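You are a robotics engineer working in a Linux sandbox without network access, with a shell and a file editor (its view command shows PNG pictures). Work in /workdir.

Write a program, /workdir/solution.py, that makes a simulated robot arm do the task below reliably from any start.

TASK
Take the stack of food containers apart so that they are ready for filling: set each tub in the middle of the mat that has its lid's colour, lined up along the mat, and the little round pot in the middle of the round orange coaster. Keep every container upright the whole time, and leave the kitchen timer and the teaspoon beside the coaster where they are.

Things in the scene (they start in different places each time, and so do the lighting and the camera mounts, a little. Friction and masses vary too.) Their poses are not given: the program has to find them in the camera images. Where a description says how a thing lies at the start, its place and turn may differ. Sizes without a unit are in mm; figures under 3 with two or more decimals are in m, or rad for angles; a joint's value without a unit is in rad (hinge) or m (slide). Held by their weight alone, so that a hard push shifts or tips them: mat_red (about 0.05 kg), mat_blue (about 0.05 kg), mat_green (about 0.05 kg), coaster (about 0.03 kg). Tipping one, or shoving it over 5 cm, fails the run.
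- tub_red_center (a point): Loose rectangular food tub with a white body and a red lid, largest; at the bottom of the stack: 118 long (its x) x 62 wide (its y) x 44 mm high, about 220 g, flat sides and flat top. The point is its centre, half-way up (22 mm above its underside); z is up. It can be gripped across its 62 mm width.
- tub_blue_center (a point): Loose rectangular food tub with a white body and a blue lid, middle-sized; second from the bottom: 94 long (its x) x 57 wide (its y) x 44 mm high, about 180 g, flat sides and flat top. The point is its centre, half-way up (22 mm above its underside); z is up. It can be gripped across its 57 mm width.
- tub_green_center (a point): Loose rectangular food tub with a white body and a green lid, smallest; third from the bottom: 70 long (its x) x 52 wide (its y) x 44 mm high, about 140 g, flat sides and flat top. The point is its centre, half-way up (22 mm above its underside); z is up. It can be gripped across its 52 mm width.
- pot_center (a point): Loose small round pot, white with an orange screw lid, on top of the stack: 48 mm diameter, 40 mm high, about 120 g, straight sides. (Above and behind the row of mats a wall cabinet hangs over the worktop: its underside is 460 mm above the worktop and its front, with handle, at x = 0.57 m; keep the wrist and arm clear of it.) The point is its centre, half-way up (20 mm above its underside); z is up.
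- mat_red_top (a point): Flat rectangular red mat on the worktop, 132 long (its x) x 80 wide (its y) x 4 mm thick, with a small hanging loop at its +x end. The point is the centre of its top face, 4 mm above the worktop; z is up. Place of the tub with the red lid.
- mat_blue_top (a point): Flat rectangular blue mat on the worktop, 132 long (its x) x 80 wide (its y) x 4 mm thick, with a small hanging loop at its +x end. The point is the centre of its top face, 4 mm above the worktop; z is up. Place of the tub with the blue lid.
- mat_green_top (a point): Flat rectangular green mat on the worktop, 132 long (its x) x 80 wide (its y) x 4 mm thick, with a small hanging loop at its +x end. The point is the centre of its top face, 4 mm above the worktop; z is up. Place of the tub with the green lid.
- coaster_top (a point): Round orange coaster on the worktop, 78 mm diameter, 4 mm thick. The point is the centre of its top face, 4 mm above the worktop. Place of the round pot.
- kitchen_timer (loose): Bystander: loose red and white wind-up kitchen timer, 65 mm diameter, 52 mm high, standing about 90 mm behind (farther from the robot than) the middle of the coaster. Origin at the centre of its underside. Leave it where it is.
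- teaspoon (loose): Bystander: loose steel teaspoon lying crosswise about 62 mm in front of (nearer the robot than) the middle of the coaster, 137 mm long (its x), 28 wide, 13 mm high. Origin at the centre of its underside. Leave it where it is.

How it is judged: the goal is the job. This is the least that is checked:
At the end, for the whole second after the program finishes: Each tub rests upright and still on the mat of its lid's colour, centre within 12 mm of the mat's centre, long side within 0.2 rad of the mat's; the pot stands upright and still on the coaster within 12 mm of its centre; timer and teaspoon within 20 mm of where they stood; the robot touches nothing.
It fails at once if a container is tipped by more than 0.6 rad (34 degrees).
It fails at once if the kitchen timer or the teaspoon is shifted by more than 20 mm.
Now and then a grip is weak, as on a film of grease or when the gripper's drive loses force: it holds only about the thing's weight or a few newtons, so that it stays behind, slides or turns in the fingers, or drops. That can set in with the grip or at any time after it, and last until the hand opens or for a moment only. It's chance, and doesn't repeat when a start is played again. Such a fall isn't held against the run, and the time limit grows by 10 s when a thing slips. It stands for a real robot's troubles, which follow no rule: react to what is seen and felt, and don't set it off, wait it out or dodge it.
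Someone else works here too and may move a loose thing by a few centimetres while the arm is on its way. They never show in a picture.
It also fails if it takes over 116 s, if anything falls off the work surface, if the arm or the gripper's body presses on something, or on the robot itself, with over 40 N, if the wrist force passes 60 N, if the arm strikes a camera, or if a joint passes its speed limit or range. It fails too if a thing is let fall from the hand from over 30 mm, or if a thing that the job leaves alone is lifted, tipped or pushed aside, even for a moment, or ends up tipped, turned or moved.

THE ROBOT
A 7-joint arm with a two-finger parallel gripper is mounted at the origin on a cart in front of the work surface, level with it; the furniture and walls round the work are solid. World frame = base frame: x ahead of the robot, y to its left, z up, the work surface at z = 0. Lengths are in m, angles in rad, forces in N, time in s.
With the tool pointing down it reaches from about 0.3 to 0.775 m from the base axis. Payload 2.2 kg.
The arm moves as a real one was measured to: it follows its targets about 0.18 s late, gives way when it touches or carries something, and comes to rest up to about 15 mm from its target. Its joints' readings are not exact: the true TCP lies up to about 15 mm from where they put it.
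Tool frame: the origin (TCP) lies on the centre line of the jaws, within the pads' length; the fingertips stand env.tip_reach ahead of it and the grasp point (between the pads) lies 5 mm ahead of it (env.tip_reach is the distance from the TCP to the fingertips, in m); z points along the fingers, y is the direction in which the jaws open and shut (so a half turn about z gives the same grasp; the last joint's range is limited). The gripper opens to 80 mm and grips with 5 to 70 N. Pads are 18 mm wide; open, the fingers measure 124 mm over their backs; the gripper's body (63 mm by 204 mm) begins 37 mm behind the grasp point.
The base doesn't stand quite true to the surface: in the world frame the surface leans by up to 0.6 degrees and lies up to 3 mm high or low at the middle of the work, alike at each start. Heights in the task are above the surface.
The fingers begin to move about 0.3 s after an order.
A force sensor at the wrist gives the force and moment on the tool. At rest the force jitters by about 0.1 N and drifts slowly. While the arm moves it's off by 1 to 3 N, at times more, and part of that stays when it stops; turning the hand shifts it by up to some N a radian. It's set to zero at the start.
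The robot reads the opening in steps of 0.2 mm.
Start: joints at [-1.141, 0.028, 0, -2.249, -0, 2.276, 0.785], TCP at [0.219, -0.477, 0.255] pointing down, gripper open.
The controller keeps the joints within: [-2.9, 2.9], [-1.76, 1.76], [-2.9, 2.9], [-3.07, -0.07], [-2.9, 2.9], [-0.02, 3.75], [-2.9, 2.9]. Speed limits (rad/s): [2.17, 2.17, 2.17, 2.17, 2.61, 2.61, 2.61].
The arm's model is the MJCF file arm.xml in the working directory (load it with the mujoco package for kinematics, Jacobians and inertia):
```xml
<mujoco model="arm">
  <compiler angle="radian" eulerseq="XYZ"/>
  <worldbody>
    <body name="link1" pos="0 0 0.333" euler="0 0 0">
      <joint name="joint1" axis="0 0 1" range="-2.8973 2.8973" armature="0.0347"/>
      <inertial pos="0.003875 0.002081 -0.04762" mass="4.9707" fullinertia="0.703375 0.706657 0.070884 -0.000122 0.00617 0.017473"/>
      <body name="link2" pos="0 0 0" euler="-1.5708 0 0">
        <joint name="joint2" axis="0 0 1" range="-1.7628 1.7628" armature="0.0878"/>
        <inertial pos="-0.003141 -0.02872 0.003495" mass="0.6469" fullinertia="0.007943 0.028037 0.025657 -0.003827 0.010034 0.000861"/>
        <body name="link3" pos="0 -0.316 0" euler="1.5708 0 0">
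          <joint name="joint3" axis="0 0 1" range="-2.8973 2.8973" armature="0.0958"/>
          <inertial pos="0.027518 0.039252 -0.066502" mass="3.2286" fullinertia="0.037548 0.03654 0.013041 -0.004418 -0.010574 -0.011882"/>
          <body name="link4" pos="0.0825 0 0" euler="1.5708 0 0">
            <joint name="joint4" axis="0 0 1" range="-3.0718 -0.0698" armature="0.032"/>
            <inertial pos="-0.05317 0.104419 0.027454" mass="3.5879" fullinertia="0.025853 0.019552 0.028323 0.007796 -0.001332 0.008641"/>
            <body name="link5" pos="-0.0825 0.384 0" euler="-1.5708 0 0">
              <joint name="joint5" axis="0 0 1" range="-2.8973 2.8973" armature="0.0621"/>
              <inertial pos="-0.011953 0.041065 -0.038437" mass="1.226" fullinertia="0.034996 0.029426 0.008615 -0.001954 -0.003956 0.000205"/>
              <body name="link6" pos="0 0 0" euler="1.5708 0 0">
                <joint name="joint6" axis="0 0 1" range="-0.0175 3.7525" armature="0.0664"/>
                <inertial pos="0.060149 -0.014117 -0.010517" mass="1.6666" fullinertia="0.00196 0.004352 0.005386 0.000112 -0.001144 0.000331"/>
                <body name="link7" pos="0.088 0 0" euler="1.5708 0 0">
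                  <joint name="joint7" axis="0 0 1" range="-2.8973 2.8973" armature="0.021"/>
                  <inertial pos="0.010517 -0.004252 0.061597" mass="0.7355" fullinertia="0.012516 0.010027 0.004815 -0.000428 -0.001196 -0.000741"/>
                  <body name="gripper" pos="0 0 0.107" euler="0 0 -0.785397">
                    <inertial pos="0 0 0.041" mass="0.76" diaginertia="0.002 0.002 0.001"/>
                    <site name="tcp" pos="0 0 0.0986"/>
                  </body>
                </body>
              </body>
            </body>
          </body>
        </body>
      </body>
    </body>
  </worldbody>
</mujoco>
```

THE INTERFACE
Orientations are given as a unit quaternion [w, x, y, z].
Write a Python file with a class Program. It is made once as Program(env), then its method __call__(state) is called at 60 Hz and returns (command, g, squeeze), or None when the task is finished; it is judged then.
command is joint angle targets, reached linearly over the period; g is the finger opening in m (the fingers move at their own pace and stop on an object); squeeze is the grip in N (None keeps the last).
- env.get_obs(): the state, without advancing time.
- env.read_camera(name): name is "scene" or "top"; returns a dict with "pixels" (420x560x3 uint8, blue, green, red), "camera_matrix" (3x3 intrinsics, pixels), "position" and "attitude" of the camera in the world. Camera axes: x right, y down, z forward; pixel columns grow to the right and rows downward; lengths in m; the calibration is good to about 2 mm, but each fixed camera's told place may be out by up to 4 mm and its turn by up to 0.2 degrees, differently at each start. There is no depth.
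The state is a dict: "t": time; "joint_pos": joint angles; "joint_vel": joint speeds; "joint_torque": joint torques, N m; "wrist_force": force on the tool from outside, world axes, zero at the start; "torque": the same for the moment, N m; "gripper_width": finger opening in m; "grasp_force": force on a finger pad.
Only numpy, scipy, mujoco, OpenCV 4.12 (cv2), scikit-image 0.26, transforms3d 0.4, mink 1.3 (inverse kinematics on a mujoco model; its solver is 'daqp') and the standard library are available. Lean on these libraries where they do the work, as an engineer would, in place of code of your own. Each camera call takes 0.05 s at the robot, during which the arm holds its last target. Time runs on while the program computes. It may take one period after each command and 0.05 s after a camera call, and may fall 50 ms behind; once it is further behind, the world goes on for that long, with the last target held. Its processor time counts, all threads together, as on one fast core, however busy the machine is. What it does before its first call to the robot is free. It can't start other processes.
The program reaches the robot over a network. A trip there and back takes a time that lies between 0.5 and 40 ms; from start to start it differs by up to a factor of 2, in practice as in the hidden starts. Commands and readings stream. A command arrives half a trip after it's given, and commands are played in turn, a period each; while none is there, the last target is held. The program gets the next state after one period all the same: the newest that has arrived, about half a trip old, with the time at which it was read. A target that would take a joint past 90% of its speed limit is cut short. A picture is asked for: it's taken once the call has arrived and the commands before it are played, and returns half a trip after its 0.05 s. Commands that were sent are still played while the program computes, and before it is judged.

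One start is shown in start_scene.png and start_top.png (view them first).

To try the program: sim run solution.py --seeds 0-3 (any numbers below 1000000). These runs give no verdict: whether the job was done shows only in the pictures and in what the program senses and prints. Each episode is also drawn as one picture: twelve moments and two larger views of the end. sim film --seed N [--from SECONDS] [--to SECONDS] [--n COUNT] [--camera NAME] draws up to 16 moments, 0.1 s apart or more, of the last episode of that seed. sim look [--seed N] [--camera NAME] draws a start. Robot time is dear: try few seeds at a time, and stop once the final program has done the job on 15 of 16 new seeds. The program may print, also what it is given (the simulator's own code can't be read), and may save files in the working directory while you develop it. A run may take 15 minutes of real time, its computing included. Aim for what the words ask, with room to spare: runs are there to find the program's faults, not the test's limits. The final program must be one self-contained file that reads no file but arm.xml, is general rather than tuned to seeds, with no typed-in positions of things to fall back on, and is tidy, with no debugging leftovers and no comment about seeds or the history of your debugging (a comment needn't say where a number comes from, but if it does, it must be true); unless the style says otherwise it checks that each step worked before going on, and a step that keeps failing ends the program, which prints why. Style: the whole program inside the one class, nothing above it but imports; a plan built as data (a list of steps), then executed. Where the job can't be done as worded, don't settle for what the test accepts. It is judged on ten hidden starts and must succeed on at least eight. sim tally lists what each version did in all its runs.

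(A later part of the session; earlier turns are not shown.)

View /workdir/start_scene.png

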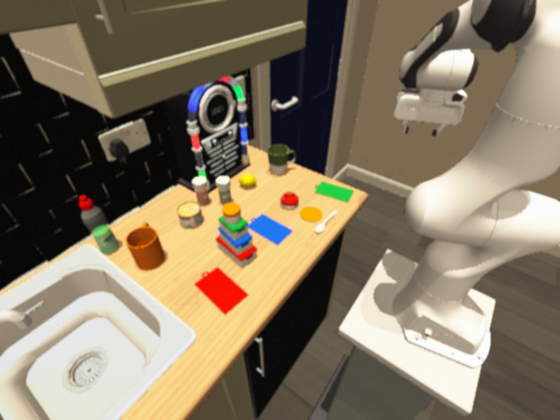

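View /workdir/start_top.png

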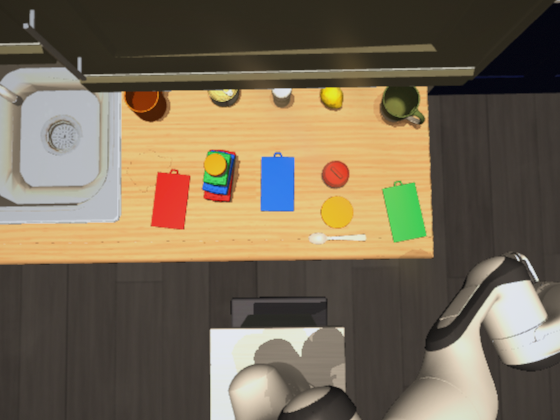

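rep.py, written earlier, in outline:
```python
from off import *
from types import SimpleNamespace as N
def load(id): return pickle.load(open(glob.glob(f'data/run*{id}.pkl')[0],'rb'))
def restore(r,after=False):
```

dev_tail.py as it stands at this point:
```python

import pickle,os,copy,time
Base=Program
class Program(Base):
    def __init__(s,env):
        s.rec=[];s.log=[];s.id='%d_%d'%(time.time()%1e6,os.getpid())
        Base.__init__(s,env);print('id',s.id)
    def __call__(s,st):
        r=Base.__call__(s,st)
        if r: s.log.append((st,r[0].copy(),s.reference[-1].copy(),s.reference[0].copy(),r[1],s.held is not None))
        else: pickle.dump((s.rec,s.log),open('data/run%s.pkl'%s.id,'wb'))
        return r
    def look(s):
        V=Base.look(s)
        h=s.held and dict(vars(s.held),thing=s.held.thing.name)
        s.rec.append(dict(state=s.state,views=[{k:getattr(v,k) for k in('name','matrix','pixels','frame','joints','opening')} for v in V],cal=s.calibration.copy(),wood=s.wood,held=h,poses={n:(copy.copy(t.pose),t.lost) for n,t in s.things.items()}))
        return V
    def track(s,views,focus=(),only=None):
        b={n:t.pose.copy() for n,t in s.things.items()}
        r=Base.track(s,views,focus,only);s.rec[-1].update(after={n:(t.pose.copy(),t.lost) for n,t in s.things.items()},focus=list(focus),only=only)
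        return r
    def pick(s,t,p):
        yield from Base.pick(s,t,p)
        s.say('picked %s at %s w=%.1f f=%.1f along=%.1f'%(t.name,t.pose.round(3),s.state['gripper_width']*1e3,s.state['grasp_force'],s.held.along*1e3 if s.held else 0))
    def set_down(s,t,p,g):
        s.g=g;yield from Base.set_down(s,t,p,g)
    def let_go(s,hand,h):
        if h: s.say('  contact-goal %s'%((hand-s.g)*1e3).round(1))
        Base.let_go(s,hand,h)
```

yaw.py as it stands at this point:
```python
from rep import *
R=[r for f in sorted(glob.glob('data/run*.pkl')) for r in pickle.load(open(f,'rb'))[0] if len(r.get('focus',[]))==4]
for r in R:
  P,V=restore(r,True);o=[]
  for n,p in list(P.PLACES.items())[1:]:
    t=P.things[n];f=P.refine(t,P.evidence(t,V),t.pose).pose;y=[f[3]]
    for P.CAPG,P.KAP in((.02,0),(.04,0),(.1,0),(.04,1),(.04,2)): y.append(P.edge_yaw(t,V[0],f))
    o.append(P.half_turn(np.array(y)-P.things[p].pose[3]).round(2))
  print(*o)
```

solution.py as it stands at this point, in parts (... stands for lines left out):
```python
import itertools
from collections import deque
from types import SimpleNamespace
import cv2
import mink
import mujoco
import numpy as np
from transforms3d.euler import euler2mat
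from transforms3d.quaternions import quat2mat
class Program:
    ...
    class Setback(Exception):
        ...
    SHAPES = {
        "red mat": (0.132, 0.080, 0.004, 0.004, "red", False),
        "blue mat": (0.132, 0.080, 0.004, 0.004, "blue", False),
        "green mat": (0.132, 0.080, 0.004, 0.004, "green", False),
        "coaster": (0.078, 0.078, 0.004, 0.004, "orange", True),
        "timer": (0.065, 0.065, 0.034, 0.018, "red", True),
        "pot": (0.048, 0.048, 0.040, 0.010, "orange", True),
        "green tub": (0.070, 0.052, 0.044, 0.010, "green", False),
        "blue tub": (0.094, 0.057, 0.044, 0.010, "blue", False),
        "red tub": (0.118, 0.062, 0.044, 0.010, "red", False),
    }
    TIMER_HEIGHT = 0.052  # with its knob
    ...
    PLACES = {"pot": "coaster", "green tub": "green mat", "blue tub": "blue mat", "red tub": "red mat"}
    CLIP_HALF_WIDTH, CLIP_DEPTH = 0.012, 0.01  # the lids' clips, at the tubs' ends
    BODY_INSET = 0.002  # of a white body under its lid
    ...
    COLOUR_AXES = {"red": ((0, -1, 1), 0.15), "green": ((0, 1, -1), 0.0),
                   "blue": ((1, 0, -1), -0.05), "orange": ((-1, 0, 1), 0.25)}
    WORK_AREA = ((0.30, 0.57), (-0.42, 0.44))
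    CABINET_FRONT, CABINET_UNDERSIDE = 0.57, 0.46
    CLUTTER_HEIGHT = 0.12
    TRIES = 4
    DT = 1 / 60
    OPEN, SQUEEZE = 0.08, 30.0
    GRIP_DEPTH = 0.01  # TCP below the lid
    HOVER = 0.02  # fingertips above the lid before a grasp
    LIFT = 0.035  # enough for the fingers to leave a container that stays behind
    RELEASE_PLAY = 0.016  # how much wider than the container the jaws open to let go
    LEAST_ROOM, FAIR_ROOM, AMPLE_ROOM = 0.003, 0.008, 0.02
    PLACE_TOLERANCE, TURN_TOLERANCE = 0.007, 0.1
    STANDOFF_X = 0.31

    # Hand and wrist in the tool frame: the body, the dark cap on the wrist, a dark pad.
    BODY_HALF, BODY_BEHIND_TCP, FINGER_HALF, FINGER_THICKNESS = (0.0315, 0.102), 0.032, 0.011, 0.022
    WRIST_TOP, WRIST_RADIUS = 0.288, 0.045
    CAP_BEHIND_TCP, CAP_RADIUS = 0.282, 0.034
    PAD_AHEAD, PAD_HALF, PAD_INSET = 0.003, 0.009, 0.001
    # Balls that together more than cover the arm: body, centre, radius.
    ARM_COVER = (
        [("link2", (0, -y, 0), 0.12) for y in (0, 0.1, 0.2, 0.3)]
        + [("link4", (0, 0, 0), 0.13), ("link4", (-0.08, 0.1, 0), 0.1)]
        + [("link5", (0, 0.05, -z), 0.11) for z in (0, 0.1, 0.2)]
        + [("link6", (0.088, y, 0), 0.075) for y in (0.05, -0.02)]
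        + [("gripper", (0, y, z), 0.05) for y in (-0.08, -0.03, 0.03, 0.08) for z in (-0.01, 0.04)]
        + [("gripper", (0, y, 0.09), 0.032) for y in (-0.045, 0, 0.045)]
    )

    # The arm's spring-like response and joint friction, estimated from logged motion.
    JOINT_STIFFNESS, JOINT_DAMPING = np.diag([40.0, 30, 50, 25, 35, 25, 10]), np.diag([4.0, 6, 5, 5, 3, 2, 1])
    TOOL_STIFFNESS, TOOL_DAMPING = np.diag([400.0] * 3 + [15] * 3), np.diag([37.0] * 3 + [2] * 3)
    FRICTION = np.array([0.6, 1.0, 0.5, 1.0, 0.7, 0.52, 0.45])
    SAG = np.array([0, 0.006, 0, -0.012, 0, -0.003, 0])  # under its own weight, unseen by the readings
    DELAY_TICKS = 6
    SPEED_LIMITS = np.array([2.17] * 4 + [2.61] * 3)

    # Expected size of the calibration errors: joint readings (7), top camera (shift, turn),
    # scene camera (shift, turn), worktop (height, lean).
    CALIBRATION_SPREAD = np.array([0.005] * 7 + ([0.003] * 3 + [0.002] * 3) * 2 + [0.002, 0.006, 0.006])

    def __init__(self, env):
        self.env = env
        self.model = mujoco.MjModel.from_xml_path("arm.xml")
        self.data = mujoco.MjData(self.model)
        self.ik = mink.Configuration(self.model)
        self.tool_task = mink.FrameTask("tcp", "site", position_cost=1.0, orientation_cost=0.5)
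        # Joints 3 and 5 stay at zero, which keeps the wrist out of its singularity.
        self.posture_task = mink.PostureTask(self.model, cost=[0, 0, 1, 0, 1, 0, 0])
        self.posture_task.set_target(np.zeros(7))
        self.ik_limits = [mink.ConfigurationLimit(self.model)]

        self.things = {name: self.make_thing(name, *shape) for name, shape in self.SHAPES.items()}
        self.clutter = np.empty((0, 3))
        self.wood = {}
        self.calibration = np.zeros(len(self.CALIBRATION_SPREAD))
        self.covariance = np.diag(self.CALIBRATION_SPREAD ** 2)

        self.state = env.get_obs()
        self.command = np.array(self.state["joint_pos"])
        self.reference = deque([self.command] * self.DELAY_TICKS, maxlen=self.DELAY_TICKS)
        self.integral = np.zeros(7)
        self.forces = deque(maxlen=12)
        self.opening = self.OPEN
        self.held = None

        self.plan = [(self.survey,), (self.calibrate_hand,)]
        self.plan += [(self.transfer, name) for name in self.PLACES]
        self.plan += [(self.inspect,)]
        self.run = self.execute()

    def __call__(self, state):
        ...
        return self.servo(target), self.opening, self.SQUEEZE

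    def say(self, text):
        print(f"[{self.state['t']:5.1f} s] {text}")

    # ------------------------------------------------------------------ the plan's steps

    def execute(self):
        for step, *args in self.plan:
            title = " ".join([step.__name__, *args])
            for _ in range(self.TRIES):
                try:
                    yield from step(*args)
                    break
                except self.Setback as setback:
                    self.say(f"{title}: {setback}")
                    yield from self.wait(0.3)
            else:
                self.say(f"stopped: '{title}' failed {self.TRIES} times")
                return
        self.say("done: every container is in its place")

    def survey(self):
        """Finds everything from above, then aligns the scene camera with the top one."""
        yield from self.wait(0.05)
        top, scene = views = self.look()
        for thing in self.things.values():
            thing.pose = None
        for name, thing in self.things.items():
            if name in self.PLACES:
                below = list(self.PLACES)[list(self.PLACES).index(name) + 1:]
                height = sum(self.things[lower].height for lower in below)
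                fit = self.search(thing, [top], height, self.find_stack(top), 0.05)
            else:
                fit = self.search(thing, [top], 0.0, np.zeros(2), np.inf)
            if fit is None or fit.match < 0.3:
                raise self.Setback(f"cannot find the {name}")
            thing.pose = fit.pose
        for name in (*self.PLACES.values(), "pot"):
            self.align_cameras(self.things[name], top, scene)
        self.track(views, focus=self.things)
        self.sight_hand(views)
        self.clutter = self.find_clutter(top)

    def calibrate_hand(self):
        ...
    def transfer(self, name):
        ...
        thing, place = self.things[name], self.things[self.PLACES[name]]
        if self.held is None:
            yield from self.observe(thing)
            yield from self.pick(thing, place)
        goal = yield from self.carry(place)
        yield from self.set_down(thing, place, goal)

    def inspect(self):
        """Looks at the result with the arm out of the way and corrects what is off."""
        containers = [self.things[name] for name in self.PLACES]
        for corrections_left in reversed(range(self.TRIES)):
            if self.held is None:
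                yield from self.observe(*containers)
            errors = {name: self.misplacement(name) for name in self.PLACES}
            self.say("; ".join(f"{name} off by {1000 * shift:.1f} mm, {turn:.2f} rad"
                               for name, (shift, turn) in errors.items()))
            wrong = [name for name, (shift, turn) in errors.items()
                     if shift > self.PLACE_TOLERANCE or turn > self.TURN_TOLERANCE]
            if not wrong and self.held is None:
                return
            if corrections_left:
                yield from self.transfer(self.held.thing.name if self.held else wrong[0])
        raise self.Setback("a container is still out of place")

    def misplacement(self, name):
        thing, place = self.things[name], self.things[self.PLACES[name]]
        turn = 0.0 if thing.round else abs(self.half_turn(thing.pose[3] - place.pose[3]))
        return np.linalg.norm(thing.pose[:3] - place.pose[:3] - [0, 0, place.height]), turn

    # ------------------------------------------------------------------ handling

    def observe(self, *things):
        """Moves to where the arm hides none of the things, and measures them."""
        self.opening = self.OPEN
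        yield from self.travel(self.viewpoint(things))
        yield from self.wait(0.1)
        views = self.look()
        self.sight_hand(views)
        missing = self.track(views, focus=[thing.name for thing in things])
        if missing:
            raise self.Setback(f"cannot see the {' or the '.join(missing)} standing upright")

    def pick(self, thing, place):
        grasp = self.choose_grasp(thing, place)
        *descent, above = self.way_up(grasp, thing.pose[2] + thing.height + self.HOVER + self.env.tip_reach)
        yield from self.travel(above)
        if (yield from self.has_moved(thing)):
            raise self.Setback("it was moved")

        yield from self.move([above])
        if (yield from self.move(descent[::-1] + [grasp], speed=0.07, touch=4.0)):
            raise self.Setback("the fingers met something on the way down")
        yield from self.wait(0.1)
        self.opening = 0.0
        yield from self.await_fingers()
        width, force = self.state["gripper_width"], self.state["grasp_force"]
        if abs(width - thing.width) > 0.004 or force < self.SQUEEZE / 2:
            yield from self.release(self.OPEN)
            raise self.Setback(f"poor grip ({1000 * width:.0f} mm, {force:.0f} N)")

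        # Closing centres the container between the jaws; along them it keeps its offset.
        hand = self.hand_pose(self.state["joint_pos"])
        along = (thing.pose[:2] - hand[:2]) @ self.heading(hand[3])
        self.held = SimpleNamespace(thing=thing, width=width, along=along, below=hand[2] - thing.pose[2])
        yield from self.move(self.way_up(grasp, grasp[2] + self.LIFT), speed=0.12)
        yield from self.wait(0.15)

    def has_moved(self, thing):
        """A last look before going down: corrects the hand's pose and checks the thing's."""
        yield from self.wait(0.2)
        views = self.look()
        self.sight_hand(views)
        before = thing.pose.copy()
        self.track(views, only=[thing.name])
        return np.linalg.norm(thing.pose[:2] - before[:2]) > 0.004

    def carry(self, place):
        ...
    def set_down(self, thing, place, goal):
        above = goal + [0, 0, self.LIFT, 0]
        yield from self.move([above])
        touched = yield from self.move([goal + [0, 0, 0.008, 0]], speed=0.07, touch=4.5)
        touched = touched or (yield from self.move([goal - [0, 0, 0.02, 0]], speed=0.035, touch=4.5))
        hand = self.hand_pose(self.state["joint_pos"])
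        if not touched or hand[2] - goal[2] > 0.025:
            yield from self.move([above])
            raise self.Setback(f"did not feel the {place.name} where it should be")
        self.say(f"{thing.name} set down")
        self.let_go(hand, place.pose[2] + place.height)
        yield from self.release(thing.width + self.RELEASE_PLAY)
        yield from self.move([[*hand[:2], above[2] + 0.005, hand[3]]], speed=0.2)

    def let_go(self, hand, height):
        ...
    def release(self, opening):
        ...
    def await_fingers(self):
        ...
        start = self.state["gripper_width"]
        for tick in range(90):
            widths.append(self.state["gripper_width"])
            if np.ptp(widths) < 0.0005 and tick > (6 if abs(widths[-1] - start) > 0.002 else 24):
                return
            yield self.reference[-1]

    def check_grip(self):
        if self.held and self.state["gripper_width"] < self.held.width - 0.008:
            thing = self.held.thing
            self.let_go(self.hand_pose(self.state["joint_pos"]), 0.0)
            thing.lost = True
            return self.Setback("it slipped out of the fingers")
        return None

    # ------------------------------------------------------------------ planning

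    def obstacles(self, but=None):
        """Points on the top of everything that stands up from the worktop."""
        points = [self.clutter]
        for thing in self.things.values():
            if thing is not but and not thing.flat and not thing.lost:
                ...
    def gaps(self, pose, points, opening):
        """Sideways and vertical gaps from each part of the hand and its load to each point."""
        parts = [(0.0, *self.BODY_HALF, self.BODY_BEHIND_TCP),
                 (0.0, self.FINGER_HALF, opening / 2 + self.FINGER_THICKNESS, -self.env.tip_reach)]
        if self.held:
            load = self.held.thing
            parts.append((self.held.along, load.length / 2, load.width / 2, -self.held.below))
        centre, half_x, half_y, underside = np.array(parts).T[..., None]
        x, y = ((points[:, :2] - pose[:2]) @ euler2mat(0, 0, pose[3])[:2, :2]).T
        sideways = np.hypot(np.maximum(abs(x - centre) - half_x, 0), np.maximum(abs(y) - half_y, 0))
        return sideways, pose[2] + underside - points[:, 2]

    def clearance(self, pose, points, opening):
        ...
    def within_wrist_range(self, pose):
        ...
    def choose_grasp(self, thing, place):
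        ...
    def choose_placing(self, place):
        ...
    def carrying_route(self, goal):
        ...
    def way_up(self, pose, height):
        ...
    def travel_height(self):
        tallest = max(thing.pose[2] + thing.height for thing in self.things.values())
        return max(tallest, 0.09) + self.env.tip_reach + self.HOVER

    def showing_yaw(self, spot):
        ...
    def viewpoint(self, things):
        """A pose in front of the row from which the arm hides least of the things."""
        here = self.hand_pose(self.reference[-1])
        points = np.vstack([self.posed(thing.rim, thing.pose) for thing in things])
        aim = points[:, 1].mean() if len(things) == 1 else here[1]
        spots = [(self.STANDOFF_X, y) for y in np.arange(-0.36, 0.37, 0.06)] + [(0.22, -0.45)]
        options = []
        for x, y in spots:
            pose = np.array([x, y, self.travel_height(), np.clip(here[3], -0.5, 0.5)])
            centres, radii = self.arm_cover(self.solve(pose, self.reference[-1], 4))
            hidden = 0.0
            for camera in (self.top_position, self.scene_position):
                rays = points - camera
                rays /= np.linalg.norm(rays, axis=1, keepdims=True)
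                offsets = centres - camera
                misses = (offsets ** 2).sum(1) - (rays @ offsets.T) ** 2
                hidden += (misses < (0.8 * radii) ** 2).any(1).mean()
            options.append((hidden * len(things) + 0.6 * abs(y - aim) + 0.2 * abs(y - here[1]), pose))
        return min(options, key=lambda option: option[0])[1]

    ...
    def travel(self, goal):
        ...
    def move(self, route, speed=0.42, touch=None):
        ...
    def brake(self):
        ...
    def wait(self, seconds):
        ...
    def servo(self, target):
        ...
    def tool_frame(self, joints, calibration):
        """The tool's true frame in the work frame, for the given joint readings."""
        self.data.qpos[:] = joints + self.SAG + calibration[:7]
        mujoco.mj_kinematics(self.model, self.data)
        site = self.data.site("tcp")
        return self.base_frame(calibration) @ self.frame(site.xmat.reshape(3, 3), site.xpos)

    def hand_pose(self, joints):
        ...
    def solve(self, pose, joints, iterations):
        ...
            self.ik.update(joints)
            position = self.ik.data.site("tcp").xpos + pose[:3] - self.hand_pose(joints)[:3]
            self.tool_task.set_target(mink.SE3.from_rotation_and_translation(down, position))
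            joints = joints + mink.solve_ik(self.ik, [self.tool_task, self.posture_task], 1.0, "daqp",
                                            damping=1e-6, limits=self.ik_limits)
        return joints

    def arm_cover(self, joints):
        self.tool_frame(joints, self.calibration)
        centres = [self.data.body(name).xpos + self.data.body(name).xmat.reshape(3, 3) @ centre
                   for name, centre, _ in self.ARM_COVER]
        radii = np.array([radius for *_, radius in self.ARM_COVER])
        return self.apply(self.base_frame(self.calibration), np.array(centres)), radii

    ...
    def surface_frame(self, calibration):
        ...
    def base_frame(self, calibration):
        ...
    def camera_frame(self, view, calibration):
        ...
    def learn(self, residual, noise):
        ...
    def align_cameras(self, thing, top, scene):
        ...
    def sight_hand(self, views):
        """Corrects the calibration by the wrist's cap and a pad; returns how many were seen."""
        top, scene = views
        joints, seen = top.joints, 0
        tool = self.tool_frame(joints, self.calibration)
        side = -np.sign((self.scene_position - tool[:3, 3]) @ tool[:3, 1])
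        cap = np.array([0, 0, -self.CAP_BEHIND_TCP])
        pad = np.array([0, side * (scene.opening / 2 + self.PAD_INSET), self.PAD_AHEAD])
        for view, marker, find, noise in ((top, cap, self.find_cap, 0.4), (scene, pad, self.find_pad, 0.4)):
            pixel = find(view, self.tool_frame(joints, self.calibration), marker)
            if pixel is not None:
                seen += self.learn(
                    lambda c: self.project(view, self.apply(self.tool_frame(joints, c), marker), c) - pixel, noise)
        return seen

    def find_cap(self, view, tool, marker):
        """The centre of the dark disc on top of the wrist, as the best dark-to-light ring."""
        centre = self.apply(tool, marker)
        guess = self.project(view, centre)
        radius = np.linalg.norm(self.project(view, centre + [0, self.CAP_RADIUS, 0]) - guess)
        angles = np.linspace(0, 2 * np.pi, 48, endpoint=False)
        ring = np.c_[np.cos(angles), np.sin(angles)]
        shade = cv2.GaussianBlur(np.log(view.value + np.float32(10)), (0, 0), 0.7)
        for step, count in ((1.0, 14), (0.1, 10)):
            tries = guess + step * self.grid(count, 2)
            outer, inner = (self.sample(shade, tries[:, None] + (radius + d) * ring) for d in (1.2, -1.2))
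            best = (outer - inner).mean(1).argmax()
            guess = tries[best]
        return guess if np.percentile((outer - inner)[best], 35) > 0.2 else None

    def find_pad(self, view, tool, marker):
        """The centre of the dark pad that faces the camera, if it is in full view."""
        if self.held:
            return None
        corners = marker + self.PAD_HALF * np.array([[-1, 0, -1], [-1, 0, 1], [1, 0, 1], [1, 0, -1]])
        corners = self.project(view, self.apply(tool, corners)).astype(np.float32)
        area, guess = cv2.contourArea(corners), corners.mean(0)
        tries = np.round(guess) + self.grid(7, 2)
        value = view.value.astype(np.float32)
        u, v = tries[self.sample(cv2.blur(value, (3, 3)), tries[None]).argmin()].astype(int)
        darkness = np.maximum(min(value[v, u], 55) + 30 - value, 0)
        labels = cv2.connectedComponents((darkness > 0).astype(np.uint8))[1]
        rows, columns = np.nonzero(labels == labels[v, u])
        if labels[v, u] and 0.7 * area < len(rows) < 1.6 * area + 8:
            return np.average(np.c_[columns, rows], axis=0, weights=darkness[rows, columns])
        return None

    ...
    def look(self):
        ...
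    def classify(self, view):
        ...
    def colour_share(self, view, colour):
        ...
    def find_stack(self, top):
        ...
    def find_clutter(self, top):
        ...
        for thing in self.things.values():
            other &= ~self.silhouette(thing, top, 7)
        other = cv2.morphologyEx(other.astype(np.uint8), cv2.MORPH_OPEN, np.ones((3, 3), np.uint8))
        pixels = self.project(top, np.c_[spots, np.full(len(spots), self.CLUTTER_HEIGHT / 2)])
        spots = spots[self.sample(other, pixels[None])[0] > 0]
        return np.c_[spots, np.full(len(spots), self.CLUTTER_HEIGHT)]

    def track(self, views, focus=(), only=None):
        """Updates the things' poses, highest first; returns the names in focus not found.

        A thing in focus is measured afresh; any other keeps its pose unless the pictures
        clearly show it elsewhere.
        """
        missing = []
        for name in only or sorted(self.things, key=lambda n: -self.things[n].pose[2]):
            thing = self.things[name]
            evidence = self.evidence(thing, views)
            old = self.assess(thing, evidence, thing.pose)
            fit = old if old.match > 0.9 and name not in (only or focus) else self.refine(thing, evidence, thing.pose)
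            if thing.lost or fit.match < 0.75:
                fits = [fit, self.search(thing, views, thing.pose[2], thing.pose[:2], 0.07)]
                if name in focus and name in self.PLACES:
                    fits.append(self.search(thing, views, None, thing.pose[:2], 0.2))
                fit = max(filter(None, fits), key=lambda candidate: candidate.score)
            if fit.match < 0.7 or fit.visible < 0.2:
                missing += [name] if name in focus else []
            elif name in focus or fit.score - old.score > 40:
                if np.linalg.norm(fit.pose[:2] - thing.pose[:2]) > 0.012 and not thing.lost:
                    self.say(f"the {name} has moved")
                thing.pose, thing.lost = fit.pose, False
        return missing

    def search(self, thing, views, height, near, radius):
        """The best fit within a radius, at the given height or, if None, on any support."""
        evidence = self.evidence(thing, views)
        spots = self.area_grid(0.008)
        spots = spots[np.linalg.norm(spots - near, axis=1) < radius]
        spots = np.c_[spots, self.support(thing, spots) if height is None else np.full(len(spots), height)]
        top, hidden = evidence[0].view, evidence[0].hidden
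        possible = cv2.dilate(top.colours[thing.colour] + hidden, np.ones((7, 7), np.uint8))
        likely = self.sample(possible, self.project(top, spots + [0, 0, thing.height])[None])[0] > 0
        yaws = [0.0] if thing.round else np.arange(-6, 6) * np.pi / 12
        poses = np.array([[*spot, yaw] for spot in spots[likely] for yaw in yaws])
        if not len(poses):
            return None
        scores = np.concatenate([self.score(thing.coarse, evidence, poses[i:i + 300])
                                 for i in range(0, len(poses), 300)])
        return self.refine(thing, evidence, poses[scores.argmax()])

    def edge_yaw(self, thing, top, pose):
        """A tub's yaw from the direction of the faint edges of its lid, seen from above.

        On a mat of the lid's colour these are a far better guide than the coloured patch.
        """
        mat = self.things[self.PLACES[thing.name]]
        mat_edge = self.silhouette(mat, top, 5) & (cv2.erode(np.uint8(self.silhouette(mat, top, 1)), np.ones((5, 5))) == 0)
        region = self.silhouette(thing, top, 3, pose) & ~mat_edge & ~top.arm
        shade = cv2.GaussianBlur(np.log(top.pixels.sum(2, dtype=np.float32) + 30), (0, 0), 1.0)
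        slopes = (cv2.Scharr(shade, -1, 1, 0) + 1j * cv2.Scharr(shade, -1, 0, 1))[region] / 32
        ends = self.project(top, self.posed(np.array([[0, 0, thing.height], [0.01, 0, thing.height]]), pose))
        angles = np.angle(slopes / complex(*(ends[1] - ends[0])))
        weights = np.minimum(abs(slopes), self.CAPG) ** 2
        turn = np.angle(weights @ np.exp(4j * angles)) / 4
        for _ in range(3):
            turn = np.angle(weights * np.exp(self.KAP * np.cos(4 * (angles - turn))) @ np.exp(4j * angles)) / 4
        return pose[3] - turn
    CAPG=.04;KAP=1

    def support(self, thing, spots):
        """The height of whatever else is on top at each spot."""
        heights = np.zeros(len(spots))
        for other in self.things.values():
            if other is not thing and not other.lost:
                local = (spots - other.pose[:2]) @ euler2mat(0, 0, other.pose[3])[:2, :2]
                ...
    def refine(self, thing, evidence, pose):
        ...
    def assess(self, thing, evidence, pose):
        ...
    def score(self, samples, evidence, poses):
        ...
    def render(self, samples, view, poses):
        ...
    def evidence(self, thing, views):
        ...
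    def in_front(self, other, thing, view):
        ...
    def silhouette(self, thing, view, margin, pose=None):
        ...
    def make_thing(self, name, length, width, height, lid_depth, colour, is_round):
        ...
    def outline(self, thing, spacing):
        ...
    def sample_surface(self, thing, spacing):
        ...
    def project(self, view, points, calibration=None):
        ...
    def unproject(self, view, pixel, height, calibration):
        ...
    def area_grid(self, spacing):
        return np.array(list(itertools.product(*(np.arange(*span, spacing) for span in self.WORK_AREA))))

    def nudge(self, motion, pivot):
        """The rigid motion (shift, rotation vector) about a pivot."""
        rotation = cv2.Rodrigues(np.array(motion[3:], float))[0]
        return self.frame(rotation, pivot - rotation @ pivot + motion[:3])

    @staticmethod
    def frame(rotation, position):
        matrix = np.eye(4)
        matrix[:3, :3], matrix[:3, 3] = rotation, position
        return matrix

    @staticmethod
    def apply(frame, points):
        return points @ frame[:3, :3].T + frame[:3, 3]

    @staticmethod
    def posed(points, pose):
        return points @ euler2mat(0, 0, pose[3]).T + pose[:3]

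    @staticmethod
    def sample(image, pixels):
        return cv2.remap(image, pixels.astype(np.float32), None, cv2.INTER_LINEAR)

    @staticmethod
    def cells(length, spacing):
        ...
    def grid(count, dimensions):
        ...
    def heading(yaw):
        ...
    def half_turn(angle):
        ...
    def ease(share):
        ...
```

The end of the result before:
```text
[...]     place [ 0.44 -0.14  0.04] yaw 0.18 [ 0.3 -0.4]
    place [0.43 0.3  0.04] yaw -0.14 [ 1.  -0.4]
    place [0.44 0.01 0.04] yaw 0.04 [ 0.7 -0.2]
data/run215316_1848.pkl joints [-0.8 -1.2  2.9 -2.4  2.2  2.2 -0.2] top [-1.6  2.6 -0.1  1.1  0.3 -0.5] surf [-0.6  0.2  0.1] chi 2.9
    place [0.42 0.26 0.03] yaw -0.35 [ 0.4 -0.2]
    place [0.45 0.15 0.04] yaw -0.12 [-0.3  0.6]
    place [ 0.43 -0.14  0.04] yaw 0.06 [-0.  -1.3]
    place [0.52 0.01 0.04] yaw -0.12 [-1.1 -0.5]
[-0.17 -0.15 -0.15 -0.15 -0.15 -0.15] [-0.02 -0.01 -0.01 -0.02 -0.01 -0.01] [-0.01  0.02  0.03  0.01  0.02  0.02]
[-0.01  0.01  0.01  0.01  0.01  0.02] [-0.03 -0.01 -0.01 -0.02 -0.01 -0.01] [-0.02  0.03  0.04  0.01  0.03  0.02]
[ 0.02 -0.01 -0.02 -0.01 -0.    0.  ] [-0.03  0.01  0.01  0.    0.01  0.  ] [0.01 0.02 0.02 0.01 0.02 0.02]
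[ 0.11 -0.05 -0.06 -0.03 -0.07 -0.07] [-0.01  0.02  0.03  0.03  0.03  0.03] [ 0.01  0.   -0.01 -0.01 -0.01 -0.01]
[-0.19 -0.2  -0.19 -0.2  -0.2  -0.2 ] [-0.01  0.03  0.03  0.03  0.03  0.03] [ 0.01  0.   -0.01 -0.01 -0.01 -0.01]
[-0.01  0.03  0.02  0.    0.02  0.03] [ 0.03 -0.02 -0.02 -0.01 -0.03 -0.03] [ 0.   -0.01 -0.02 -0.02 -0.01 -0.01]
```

```bash
cd /workdir; python - <<'E'
s=open('solution.py').read()
def rep(a,b):
    global s
    assert s.count(a)==1,(a,s.count(a)); s=s.replace(a,b)
def between(a,b,new):
    global s
    i=s.index(a);j=s.index(b,i); s=s[:i]+new+s[j:]
rep("    CAPG=.04;KAP=1\n","")
between("        weights = np.minimum(abs(slopes)","        return pose[3] - turn",'''        turn = np.angle(np.minimum(abs(slopes), 0.04) ** 2 @ np.exp(4j * angles)) / 4
''')
between("        mat_edge =","        shade = cv2.GaussianBlur(np.log(top",'''        mat_edge = cv2.morphologyEx(np.uint8(self.silhouette(mat, top, 1)), cv2.MORPH_GRADIENT, np.ones((5, 5)))
        region = self.silhouette(thing, top, 3, pose) & (mat_edge == 0) & ~top.arm
''')
# markers and arm model
rep("    CAP_BEHIND_TCP, CAP_RADIUS = 0.282, 0.034\n","    CAP_BEHIND_TCP, CAP_SIDEWAYS, CAP_RADIUS = 0.281, -0.0022, 0.034\n")
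rep("PAD_AHEAD, PAD_HALF, PAD_INSET = 0.003, 0.009, 0.001","PAD_CENTRE, PAD_HALF = np.array([-0.001, 0.003, 0.0048]), 0.009  # y counts from the jaw's face")
between("    SAG = ","    DELAY_TICKS",'''    # What the joint readings typically miss, estimated from pictures: offsets, and bend per N m.
    READING_OFFSETS = np.array([0.001, 0.001, 0.007, -0.0065, 0, -0.005, 0])
    BEND = np.array([0.13, 0.13, 0.11, 0.11, 0.5, 0.5, 0.5]) / 1000
''')
rep('''        self.data.qpos[:] = joints + self.SAG + calibration[:7]
''','''        self.data.qpos[:] = joints
        mujoco.mj_forward(self.model, self.data)
        self.data.qpos += self.READING_OFFSETS - self.BEND * self.data.qfrc_bias + calibration[:7]
''')
rep("[0.005] * 7","[0.004] * 7")
between("        cap = np.array([0, 0, -self.CAP","            pixel = find(",'''        # The cap does not turn with the last joint.
        cap = np.append(self.CAP_SIDEWAYS * self.heading(-np.pi / 4 - joints[6]), -self.CAP_BEHIND_TCP)
        pad = (self.PAD_CENTRE + [0, scene.opening / 2, 0]) * [1, side, 1]
        for view, marker, find in ((top, cap, self.find_cap), (scene, pad, self.find_pad)):
''')
rep("c) - pixel, noise)","c) - pixel, 0.5)")
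rep("np.percentile((outer - inner)[best], 35) > 0.2","np.percentile((outer - inner)[best], 15) > 0.15")
rep('''        if self.held:
            return None
        corners = marker''','''        forearm = self.arm_cover(view.joints, [self.FOREARM_END])
        if self.held or self.shadowed(self.apply(tool, marker)[None], self.scene_position, *forearm)[0]:
            return None
        corners = marker''')
rep('''    def arm_cover(self, joints):
''','''    def arm_cover(self, joints, balls=ARM_COVER):
''')
rep("for name, centre, _ in self.ARM_COVER]","for name, centre, _ in balls]")
rep("for *_, radius in self.ARM_COVER])","for *_, radius in balls])")
rep('''
    # The arm's spring-like''','''    FOREARM_END = ("link5", (0, 0.085, 0), 0.07)

    # The arm's spring-like''')
between("            hidden = 0.0\n","            options.append((hidden",'''            hidden = sum(self.shadowed(points, camera, centres, 0.8 * radii).mean()
                         for camera in (self.top_position, self.scene_position))
''')
rep('''    @staticmethod
    def frame(''','''    @staticmethod
    def shadowed(points, camera, centres, radii):
        """For each point, whether the camera's line of sight passes through one of the balls."""
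        rays, offsets = points - camera, centres - camera
        along = rays @ offsets.T / np.linalg.norm(rays, axis=1, keepdims=True)
        return ((offsets ** 2).sum(1) - along ** 2 < radii ** 2).any(1)

    @staticmethod
    def frame(''')
# plan
between("        self.plan = [(self.survey","        self.run =",'''        self.corrections = 0
        self.plan = [(self.survey,), (self.calibrate_hand,),
                     *((self.transfer, name) for name in self.PLACES), (self.inspect,)]
''')
between("    def execute(","    def survey(",'''    def execute(self):
        """Works through the plan, to which an inspection may add corrections."""
        while self.plan:
            step, *args = self.plan.pop(0)
            title = " ".join([step.__name__, *args])
            for _ in range(self.TRIES):
                try:
                    yield from step(*args)
                    break
                except self.Setback as setback:
                    self.say(f"{title}: {setback}")
                    yield from self.wait(0.3)
            else:
                self.say(f"stopped: '{title}' failed {self.TRIES} times")
                return

''')
between("    def inspect(","    def misplacement(",'''    def inspect(self):
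        """Looks at the result with the arm out of the way and plans a correction for what is off."""
        yield from self.observe(*(self.things[name] for name in self.PLACES))
        errors = {name: self.misplacement(name) for name in self.PLACES}
        self.say("; ".join(f"{name} off by {1000 * shift:.1f} mm, {turn:.2f} rad"
                           for name, (shift, turn) in errors.items()))
        excess = {name: max(shift / self.PLACE_TOLERANCE, turn / self.TURN_TOLERANCE)
                  for name, (shift, turn) in errors.items()}
        worst = max(excess, key=excess.get)
        if excess[worst] <= 1:
            self.say("done: every container is in its place")
        elif self.corrections == self.TRIES:
            self.say(f"stopped: the {worst} is still out of place after {self.corrections} corrections")
        elif self.state["t"] > self.LAST_CORRECTION:
            self.say(f"stopped: no time left to correct the {worst}")
        else:
            self.corrections += 1
            self.plan += [(self.transfer, worst), (self.inspect,)]

''')
rep("    TRIES = 4\n","    TRIES = 5\n    LAST_CORRECTION = 98.0  # a correction begun later would overrun the time limit\n")
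rep("if abs(width - thing.width) > 0.004 or force","# A tub that is caught askew holds the jaws too wide.\n        if not -0.002 < width - thing.width < 0.0012 or force")
between("        touched = yield from self.move([goal + [0, 0, 0.008","        self.say(f\"{thing.name} set down\")",'''        yield from self.move([goal + [0, 0, 0.008, 0]], speed=0.07, touch=5.0)
        # A contact that comes early is pressed home: the load may have slid or tilted in the fingers.
        for _ in range(3):
            yield from self.move([goal - [0, 0, 0.008, 0]], speed=0.035, touch=4.0)
            hand = self.hand_pose(self.state["joint_pos"])
            if hand[2] - goal[2] < 0.004:
                break
        if hand[2] - goal[2] > 0.025:
            yield from self.move([above])
            raise self.Setback(f"something is in the way on the {place.name}")
''')
rep("self.move([[*hand[:2], above[2] + 0.005, hand[3]]], speed=0.2)","self.move([[*hand[:2], above[2] + 0.008, hand[3]]], speed=0.2)")
between("    def check_grip(","    # ------------------------------------------------------------------ planning",'''    def check_grip(self):
        """Notices a load that has left the fingers; it counts as lost until it is seen again."""
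        if self.held and self.state["gripper_width"] < self.held.width - 0.008:
            thing, hand = self.held.thing, self.hand_pose(self.state["joint_pos"])
            self.let_go(hand, self.support(thing, hand[None, :2])[0])
            thing.lost = True
            return self.Setback("it slipped out of the fingers")
        return None

''')
between("        tallest = max(thing.pose","        return max(tallest",'''        """High enough for the fingers to pass over everything, wherever a lost container lies."""
        tallest = max(thing.pose[2] + thing.height for thing in self.things.values() if not thing.lost)
        tallest += sum(thing.height for thing in self.things.values() if thing.lost)
''')
between("    def track(","    def search(",'''    def track(self, views, names, focus=()):
        """Updates the named things' poses; returns the names in focus that were not found.

        A thing in focus is measured afresh; any other keeps its pose unless the pictures
        clearly show it elsewhere. Things hide each other, so a change calls for another pass.
        """
        things = sorted((self.things[name] for name in names), key=lambda thing: -thing.pose[2])
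        first = {thing.name: thing.pose for thing in things if not thing.lost}
        for _ in range(3):
            before = np.array([thing.pose[:3] for thing in things])
            found = {thing.name: self.locate(thing, views, thing.name in focus) for thing in things}
            if abs(before - [thing.pose[:3] for thing in things]).max() < 0.006:
                break
        for name, pose in first.items():
            if np.linalg.norm(self.things[name].pose[:2] - pose[:2]) > 0.012:
                self.say(f"the {name} is not where it was")
        return [name for name in focus if not found[name]]

    def locate(self, thing, views, afresh):
        evidence = self.evidence(thing, views)
        old = self.assess(thing, evidence, thing.pose)
        fits = [] if thing.lost else [self.refine(thing, evidence, thing.pose)]
        if not thing.lost and (afresh or fits[0].match < 0.75):
            fits.append(self.search(thing, views, thing.pose[2], thing.pose[:2], 0.06))
        if thing.lost or (afresh and thing.name in self.PLACES and max(fit.match for fit in fits if fit) < 0.7):
            fits.append(self.search(thing, views, None, thing.pose[:2], 0.25))
        fit = max(filter(None, fits), key=lambda candidate: candidate.score, default=None)
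        if fit is None or fit.match < 0.65 or fit.visible < 0.15 or fit.score <= 0:
            return False
        if afresh or fit.score - old.score > 40:
            thing.pose, thing.lost = fit.pose, False
            if thing.name in self.PLACES and not thing.round and self.misplacement(thing.name)[0] < 0.05:
                thing.pose[3] = self.edge_yaw(thing, views[0], thing.pose)
        return True

''')
rep("self.track(views, focus=self.things)","self.track(views, self.things)")
rep("self.track(views, focus=[thing.name","self.track(views, self.things, focus=[thing.name")
rep("self.track(views, only=[thing.name])","self.track(views, [thing.name])")
rep("fit.match < 0.3:","fit.match < (0.3 if name in self.PLACES else 0.5):")
open('solution.py','w').write(s)
s=open('dev_tail.py').read()
rep("def track(s,views,focus=(),only=None):","def track(s,views,only,focus=()):")
rep("Base.track(s,views,focus,only)","Base.track(s,views,only,focus)");rep("only=only)","only=list(only))")
open('dev_tail.py','w').write(s)
E
cat > replay.py <<'E'
from rep import *
from transforms3d.quaternions import mat2quat
# replays the recorded looks through the current calibration and tracking code
for f in sorted(glob.glob('data/run*.pkl')):
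    if sys.argv[1:] and not any(a in f for a in sys.argv[1:]): continue
    rec,log=pickle.load(open(f,'rb'));print(f, 'q range',np.min([l[0]['joint_pos'] for l in log],0).round(2),np.max([l[0]['joint_pos'] for l in log],0).round(2))
    D=lambda r:dict(obs=r['state'],**{v['name']:dict(pixels=v['pixels'],camera_matrix=v['matrix'],position=v['frame'][:3,3],attitude=mat2quat(v['frame'][:3,:3])) for v in r['views']})
    env=Env(D(rec[0]));P=Program(env)
    for _ in P.survey(): pass
    L=P.learn;inn=[]
    def learn(res,n): inn.append(res(P.calibration).round(1));return L(res,n)
    P.learn=learn
    for r in rec[1:]:
        env.d=D(r);P.state=r['state'];P.held=r['held'] and N(**dict(r['held'],thing=P.things[r['held']['thing']]))
        for n,(p,l) in r['poses'].items(): P.things[n].pose=p.copy();P.things[n].lost=l
        t0=time.process_time();V=P.look();inn.clear();P.sight_hand(V);ch=''
        if 'after' in r:
            m=P.track(V,r['only'] or P.things,r['focus'])
            ch=' '.join(f"{n}:{((P.things[n].pose-p)*1e3).round().astype(int)}" for n,(p,l) in r['poses'].items() if abs(P.things[n].pose-p).max()>0)+(' MISSING %s'%m if m else '')
        print('%5.1f %.2fs'%(r['state']['t'],time.process_time()-t0),P.hand_pose(V[0].joints)[:3].round(2),*inn,ch)
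    print((P.calibration[:7]*1e3).round(1))
E
OMP_NUM_THREADS=1 python replay.py
```

```text
data/run215316_1843.pkl q range [-1.14 -0.46 -0.   -2.99 -0.    2.28  0.21] [ 0.59  0.53  0.   -2.17  0.    2.84  1.82]
  3.1 0.04s [ 0.34 -0.04  0.21] [ 0.5 -0.1] [-0.5  0.3] 
  4.3 0.28s [0.31 0.18 0.21] [-0.4  0.3] [-0.3  0.3] pot:[-1 -1  0  0]
  5.7 0.04s [0.46 0.3  0.21] [-0.3 -0.2] 
 12.0 0.04s [ 0.45 -0.28  0.07] 
 17.2 0.28s [0.31 0.18 0.17] [0.1 0.2] 
 18.7 0.05s [0.46 0.31 0.17] [ 0.  -0.1] 
 23.0 0.05s [0.52 0.17 0.08] [0.1 0. ] 
 27.1 0.31s [0.31 0.18 0.13] [0.  0.1] blue tub:[-1 -1  0 -6]
 28.4 0.06s [0.45 0.3  0.12] [0.2 0.1] 
 33.5 0.05s [ 0.49 -0.01  0.08] [0.1 0. ] 
 37.7 0.27s [0.31 0.18 0.13] [0.1 0.1] red tub:[ -1   0   0 -12]
 39.2 0.06s [0.45 0.3  0.08] [0.2 0.1] 
 45.3 0.05s [ 0.44 -0.15  0.07] [ 0.  -0.2] 
 49.1 0.41s [ 0.31 -0.24  0.13] [ 0.4 -0.2] [ 0.2 -0.2] pot:[3 1 0 0] green tub:[ 2 -1  0 31] blue tub:[  4   3   0 -10] red tub:[ 5  1  0 28]
 51.1 0.27s [0.31 0.12 0.13] [0.  0.1] green tub:[-1  0  0 43]
 52.7 0.06s [0.52 0.17 0.08] [ 0.  -0.3] 
 56.2 0.06s [0.52 0.16 0.07] [0. 0.] 
 61.3 0.41s [ 0.31 -0.24  0.13] [ 0.2 -0.1] pot:[-1  3  0  0] green tub:[ 1  4  0 15] blue tub:[-2  2  0 12] red tub:[ 4  0  0 38]
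[-0.7 -0.1 -0.5 -2.4 -1.2 -0.9 -0.2]
data/run215316_1844.pkl q range [-1.14 -0.55 -0.   -3.   -0.    2.28 -0.17] [ 0.56  0.52  0.   -2.22  0.    2.87  1.69]
  3.0 0.04s [ 0.34 -0.04  0.21] [0.7 0.7] [ 0.2 -0.1] 
  3.7 0.34s [0.31 0.   0.21] [0.1 0. ] [-0.2  0.2] 
  5.1 0.06s [0.52 0.02 0.21] [-0.3  0. ] [-0.   0.1] 
 10.2 0.06s [0.46 0.29 0.07] [0.2 0.1] 
[ 14.8 s] the red mat is not where it was
 14.8 0.62s [0.31 0.   0.17] [0.1 0.1] red mat:[17 -9  0  0] pot:[-1  6  0  0] green tub:[ 1  1  0 33]
 16.3 0.06s [0.52 0.02 0.17] [-0.1 -0.2] 
 21.3 0.06s [ 0.41 -0.29  0.07] 
 25.7 0.55s [ 0.31 -0.    0.13] [0.  0.1] pot:[-1  6  0  0] blue tub:[ 1  1  0 15]
 27.2 0.06s [0.52 0.02 0.12] [-0.1  0.1] 
 31.2 0.05s [ 0.45 -0.07  0.07] [0.  0.4] 
 35.0 0.50s [0.31 0.   0.13] [0.2 0. ] pot:[-1  6  0  0] red tub:[ 0  0  0 -8]
 36.6 0.07s [0.53 0.02 0.08] [-0.1  0.2] 
 40.5 0.06s [0.45 0.13 0.07] [0.1 0. ] 
 46.4 0.41s [ 0.22 -0.45  0.13] pot:[  0   6   0 351] green tub:[  2  -1   0 -16] blue tub:[ 1  2  0 10] red tub:[ 0  4  0 19]
[-0.5  1.2  0.1 -0.6 -0.8 -1.8  0.1]
data/run215316_1845.pkl q range [-1.14 -0.45 -0.   -2.93 -0.    2.28 -0.17] [ 0.61  0.5   0.   -2.25  0.    2.9   1.53]
  3.0 0.04s [ 0.34 -0.04  0.21] [-0.1  0. ] [-0.2 -0.1] 
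[  4.3 s] the red mat is not where it was
  4.3 0.67s [ 0.31 -0.3   0.21] [0.1 0.3] red mat:[-13  22   0   0] pot:[-1  1  0  0]
  5.6 0.05s [ 0.44 -0.3   0.21] [-0.   0.1] 
 11.1 0.05s [0.43 0.15 0.07] [-0.1 -0.2] 
 16.4 0.38s [ 0.31 -0.3   0.17] [ 0.  -0.1] green tub:[ 1  1  0 -6]
 17.6 0.06s [ 0.44 -0.29  0.16] 
 22.1 0.06s [ 0.44 -0.14  0.07] [-0.1  0. ] 
 26.1 0.36s [ 0.31 -0.3   0.12] [ 0.9 -0.3] blue tub:[ -1   2   0 -11]
 27.2 0.07s [ 0.44 -0.3   0.12] 
 33.8 0.06s [0.43 0.3  0.07] [-0.1 -0.2] 
 39.7 0.29s [ 0.31 -0.3   0.13] [ 0.2 -0.3] blue tub:[-3  3  0 30] red tub:[ 0  0  0 -8]
 41.1 0.07s [ 0.44 -0.3   0.08] 
 46.4 0.06s [0.44 0.01 0.07] [-0.1  0.1] 
 50.5 0.43s [ 0.31 -0.18  0.12] [-0.5  0.3] pot:[1 2 0 0] green tub:[  0   1   0 -57] blue tub:[-1  0  0 38] red tub:[-1  2  0 -7]
 51.0 0.25s [ 0.31 -0.18  0.12] [-0.4  0.2] green tub:[   0    3    0 -245]
 52.3 0.13s [ 0.44 -0.15  0.08] [-0.3  0.1] 
 55.8 0.06s [ 0.44 -0.15  0.07] [-0.3  0. ] 
 59.7 0.41s [ 0.31 -0.12  0.13] [-0.1  0.2] pot:[-2  1  0  0] green tub:[   1    2    0 -196] blue tub:[-1  0  0 38] red tub:[ 0  1  0 -9]
[ 0.7 -0.5  0.7 -0.2  0.2  0.7 -0.1]
data/run215316_1848.pkl q range [-1.14 -0.43 -0.   -2.89 -0.    2.28 -0.4 ] [ 0.53  0.48  0.   -2.25  0.    2.88  1.67]
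  3.2 0.06s [ 0.34 -0.04  0.21] [ 0.5 -0.9] [0.5 0.3] 
  5.3 0.49s [ 0.22 -0.45  0.21] pot:[0 0 0 0]
  6.9 0.06s [ 0.42 -0.31  0.21] [0.1 0.3] 
 13.0 0.06s [0.42 0.26 0.07] [-0.3  0.3] 
 19.5 0.51s [ 0.22 -0.45  0.17] pot:[-1  4  0  0] green tub:[1 1 0 0]
 21.1 0.07s [ 0.41 -0.31  0.17] 
 26.7 0.07s [0.45 0.14 0.07] [-0.1  0. ] 
 32.7 0.37s [ 0.22 -0.45  0.12] pot:[-1  4  0  0] blue tub:[ 2  2  0 15]
 34.2 0.06s [ 0.41 -0.3   0.12] 
 38.5 0.06s [ 0.43 -0.14  0.07] [ 0.  -0.4] 
 43.3 0.28s [ 0.22 -0.45  0.12] pot:[-1  4  0  0] red tub:[ 1 -1  0 -8]
 45.0 0.15s [ 0.41 -0.3   0.08] 
 50.5 0.06s [0.52 0.01 0.07] [-0.1 -0.1] 
 54.9 0.42s [ 0.31 -0.18  0.13] [ 0.3 -0.1] pot:[  0   4   0 348] green tub:[ 0  5  0 15] blue tub:[ -1   2   0 -22] red tub:[  0   5   0 -22]
[ 0.7  0.2  1.  -2.3  1.1  1.7 -0.1]
```

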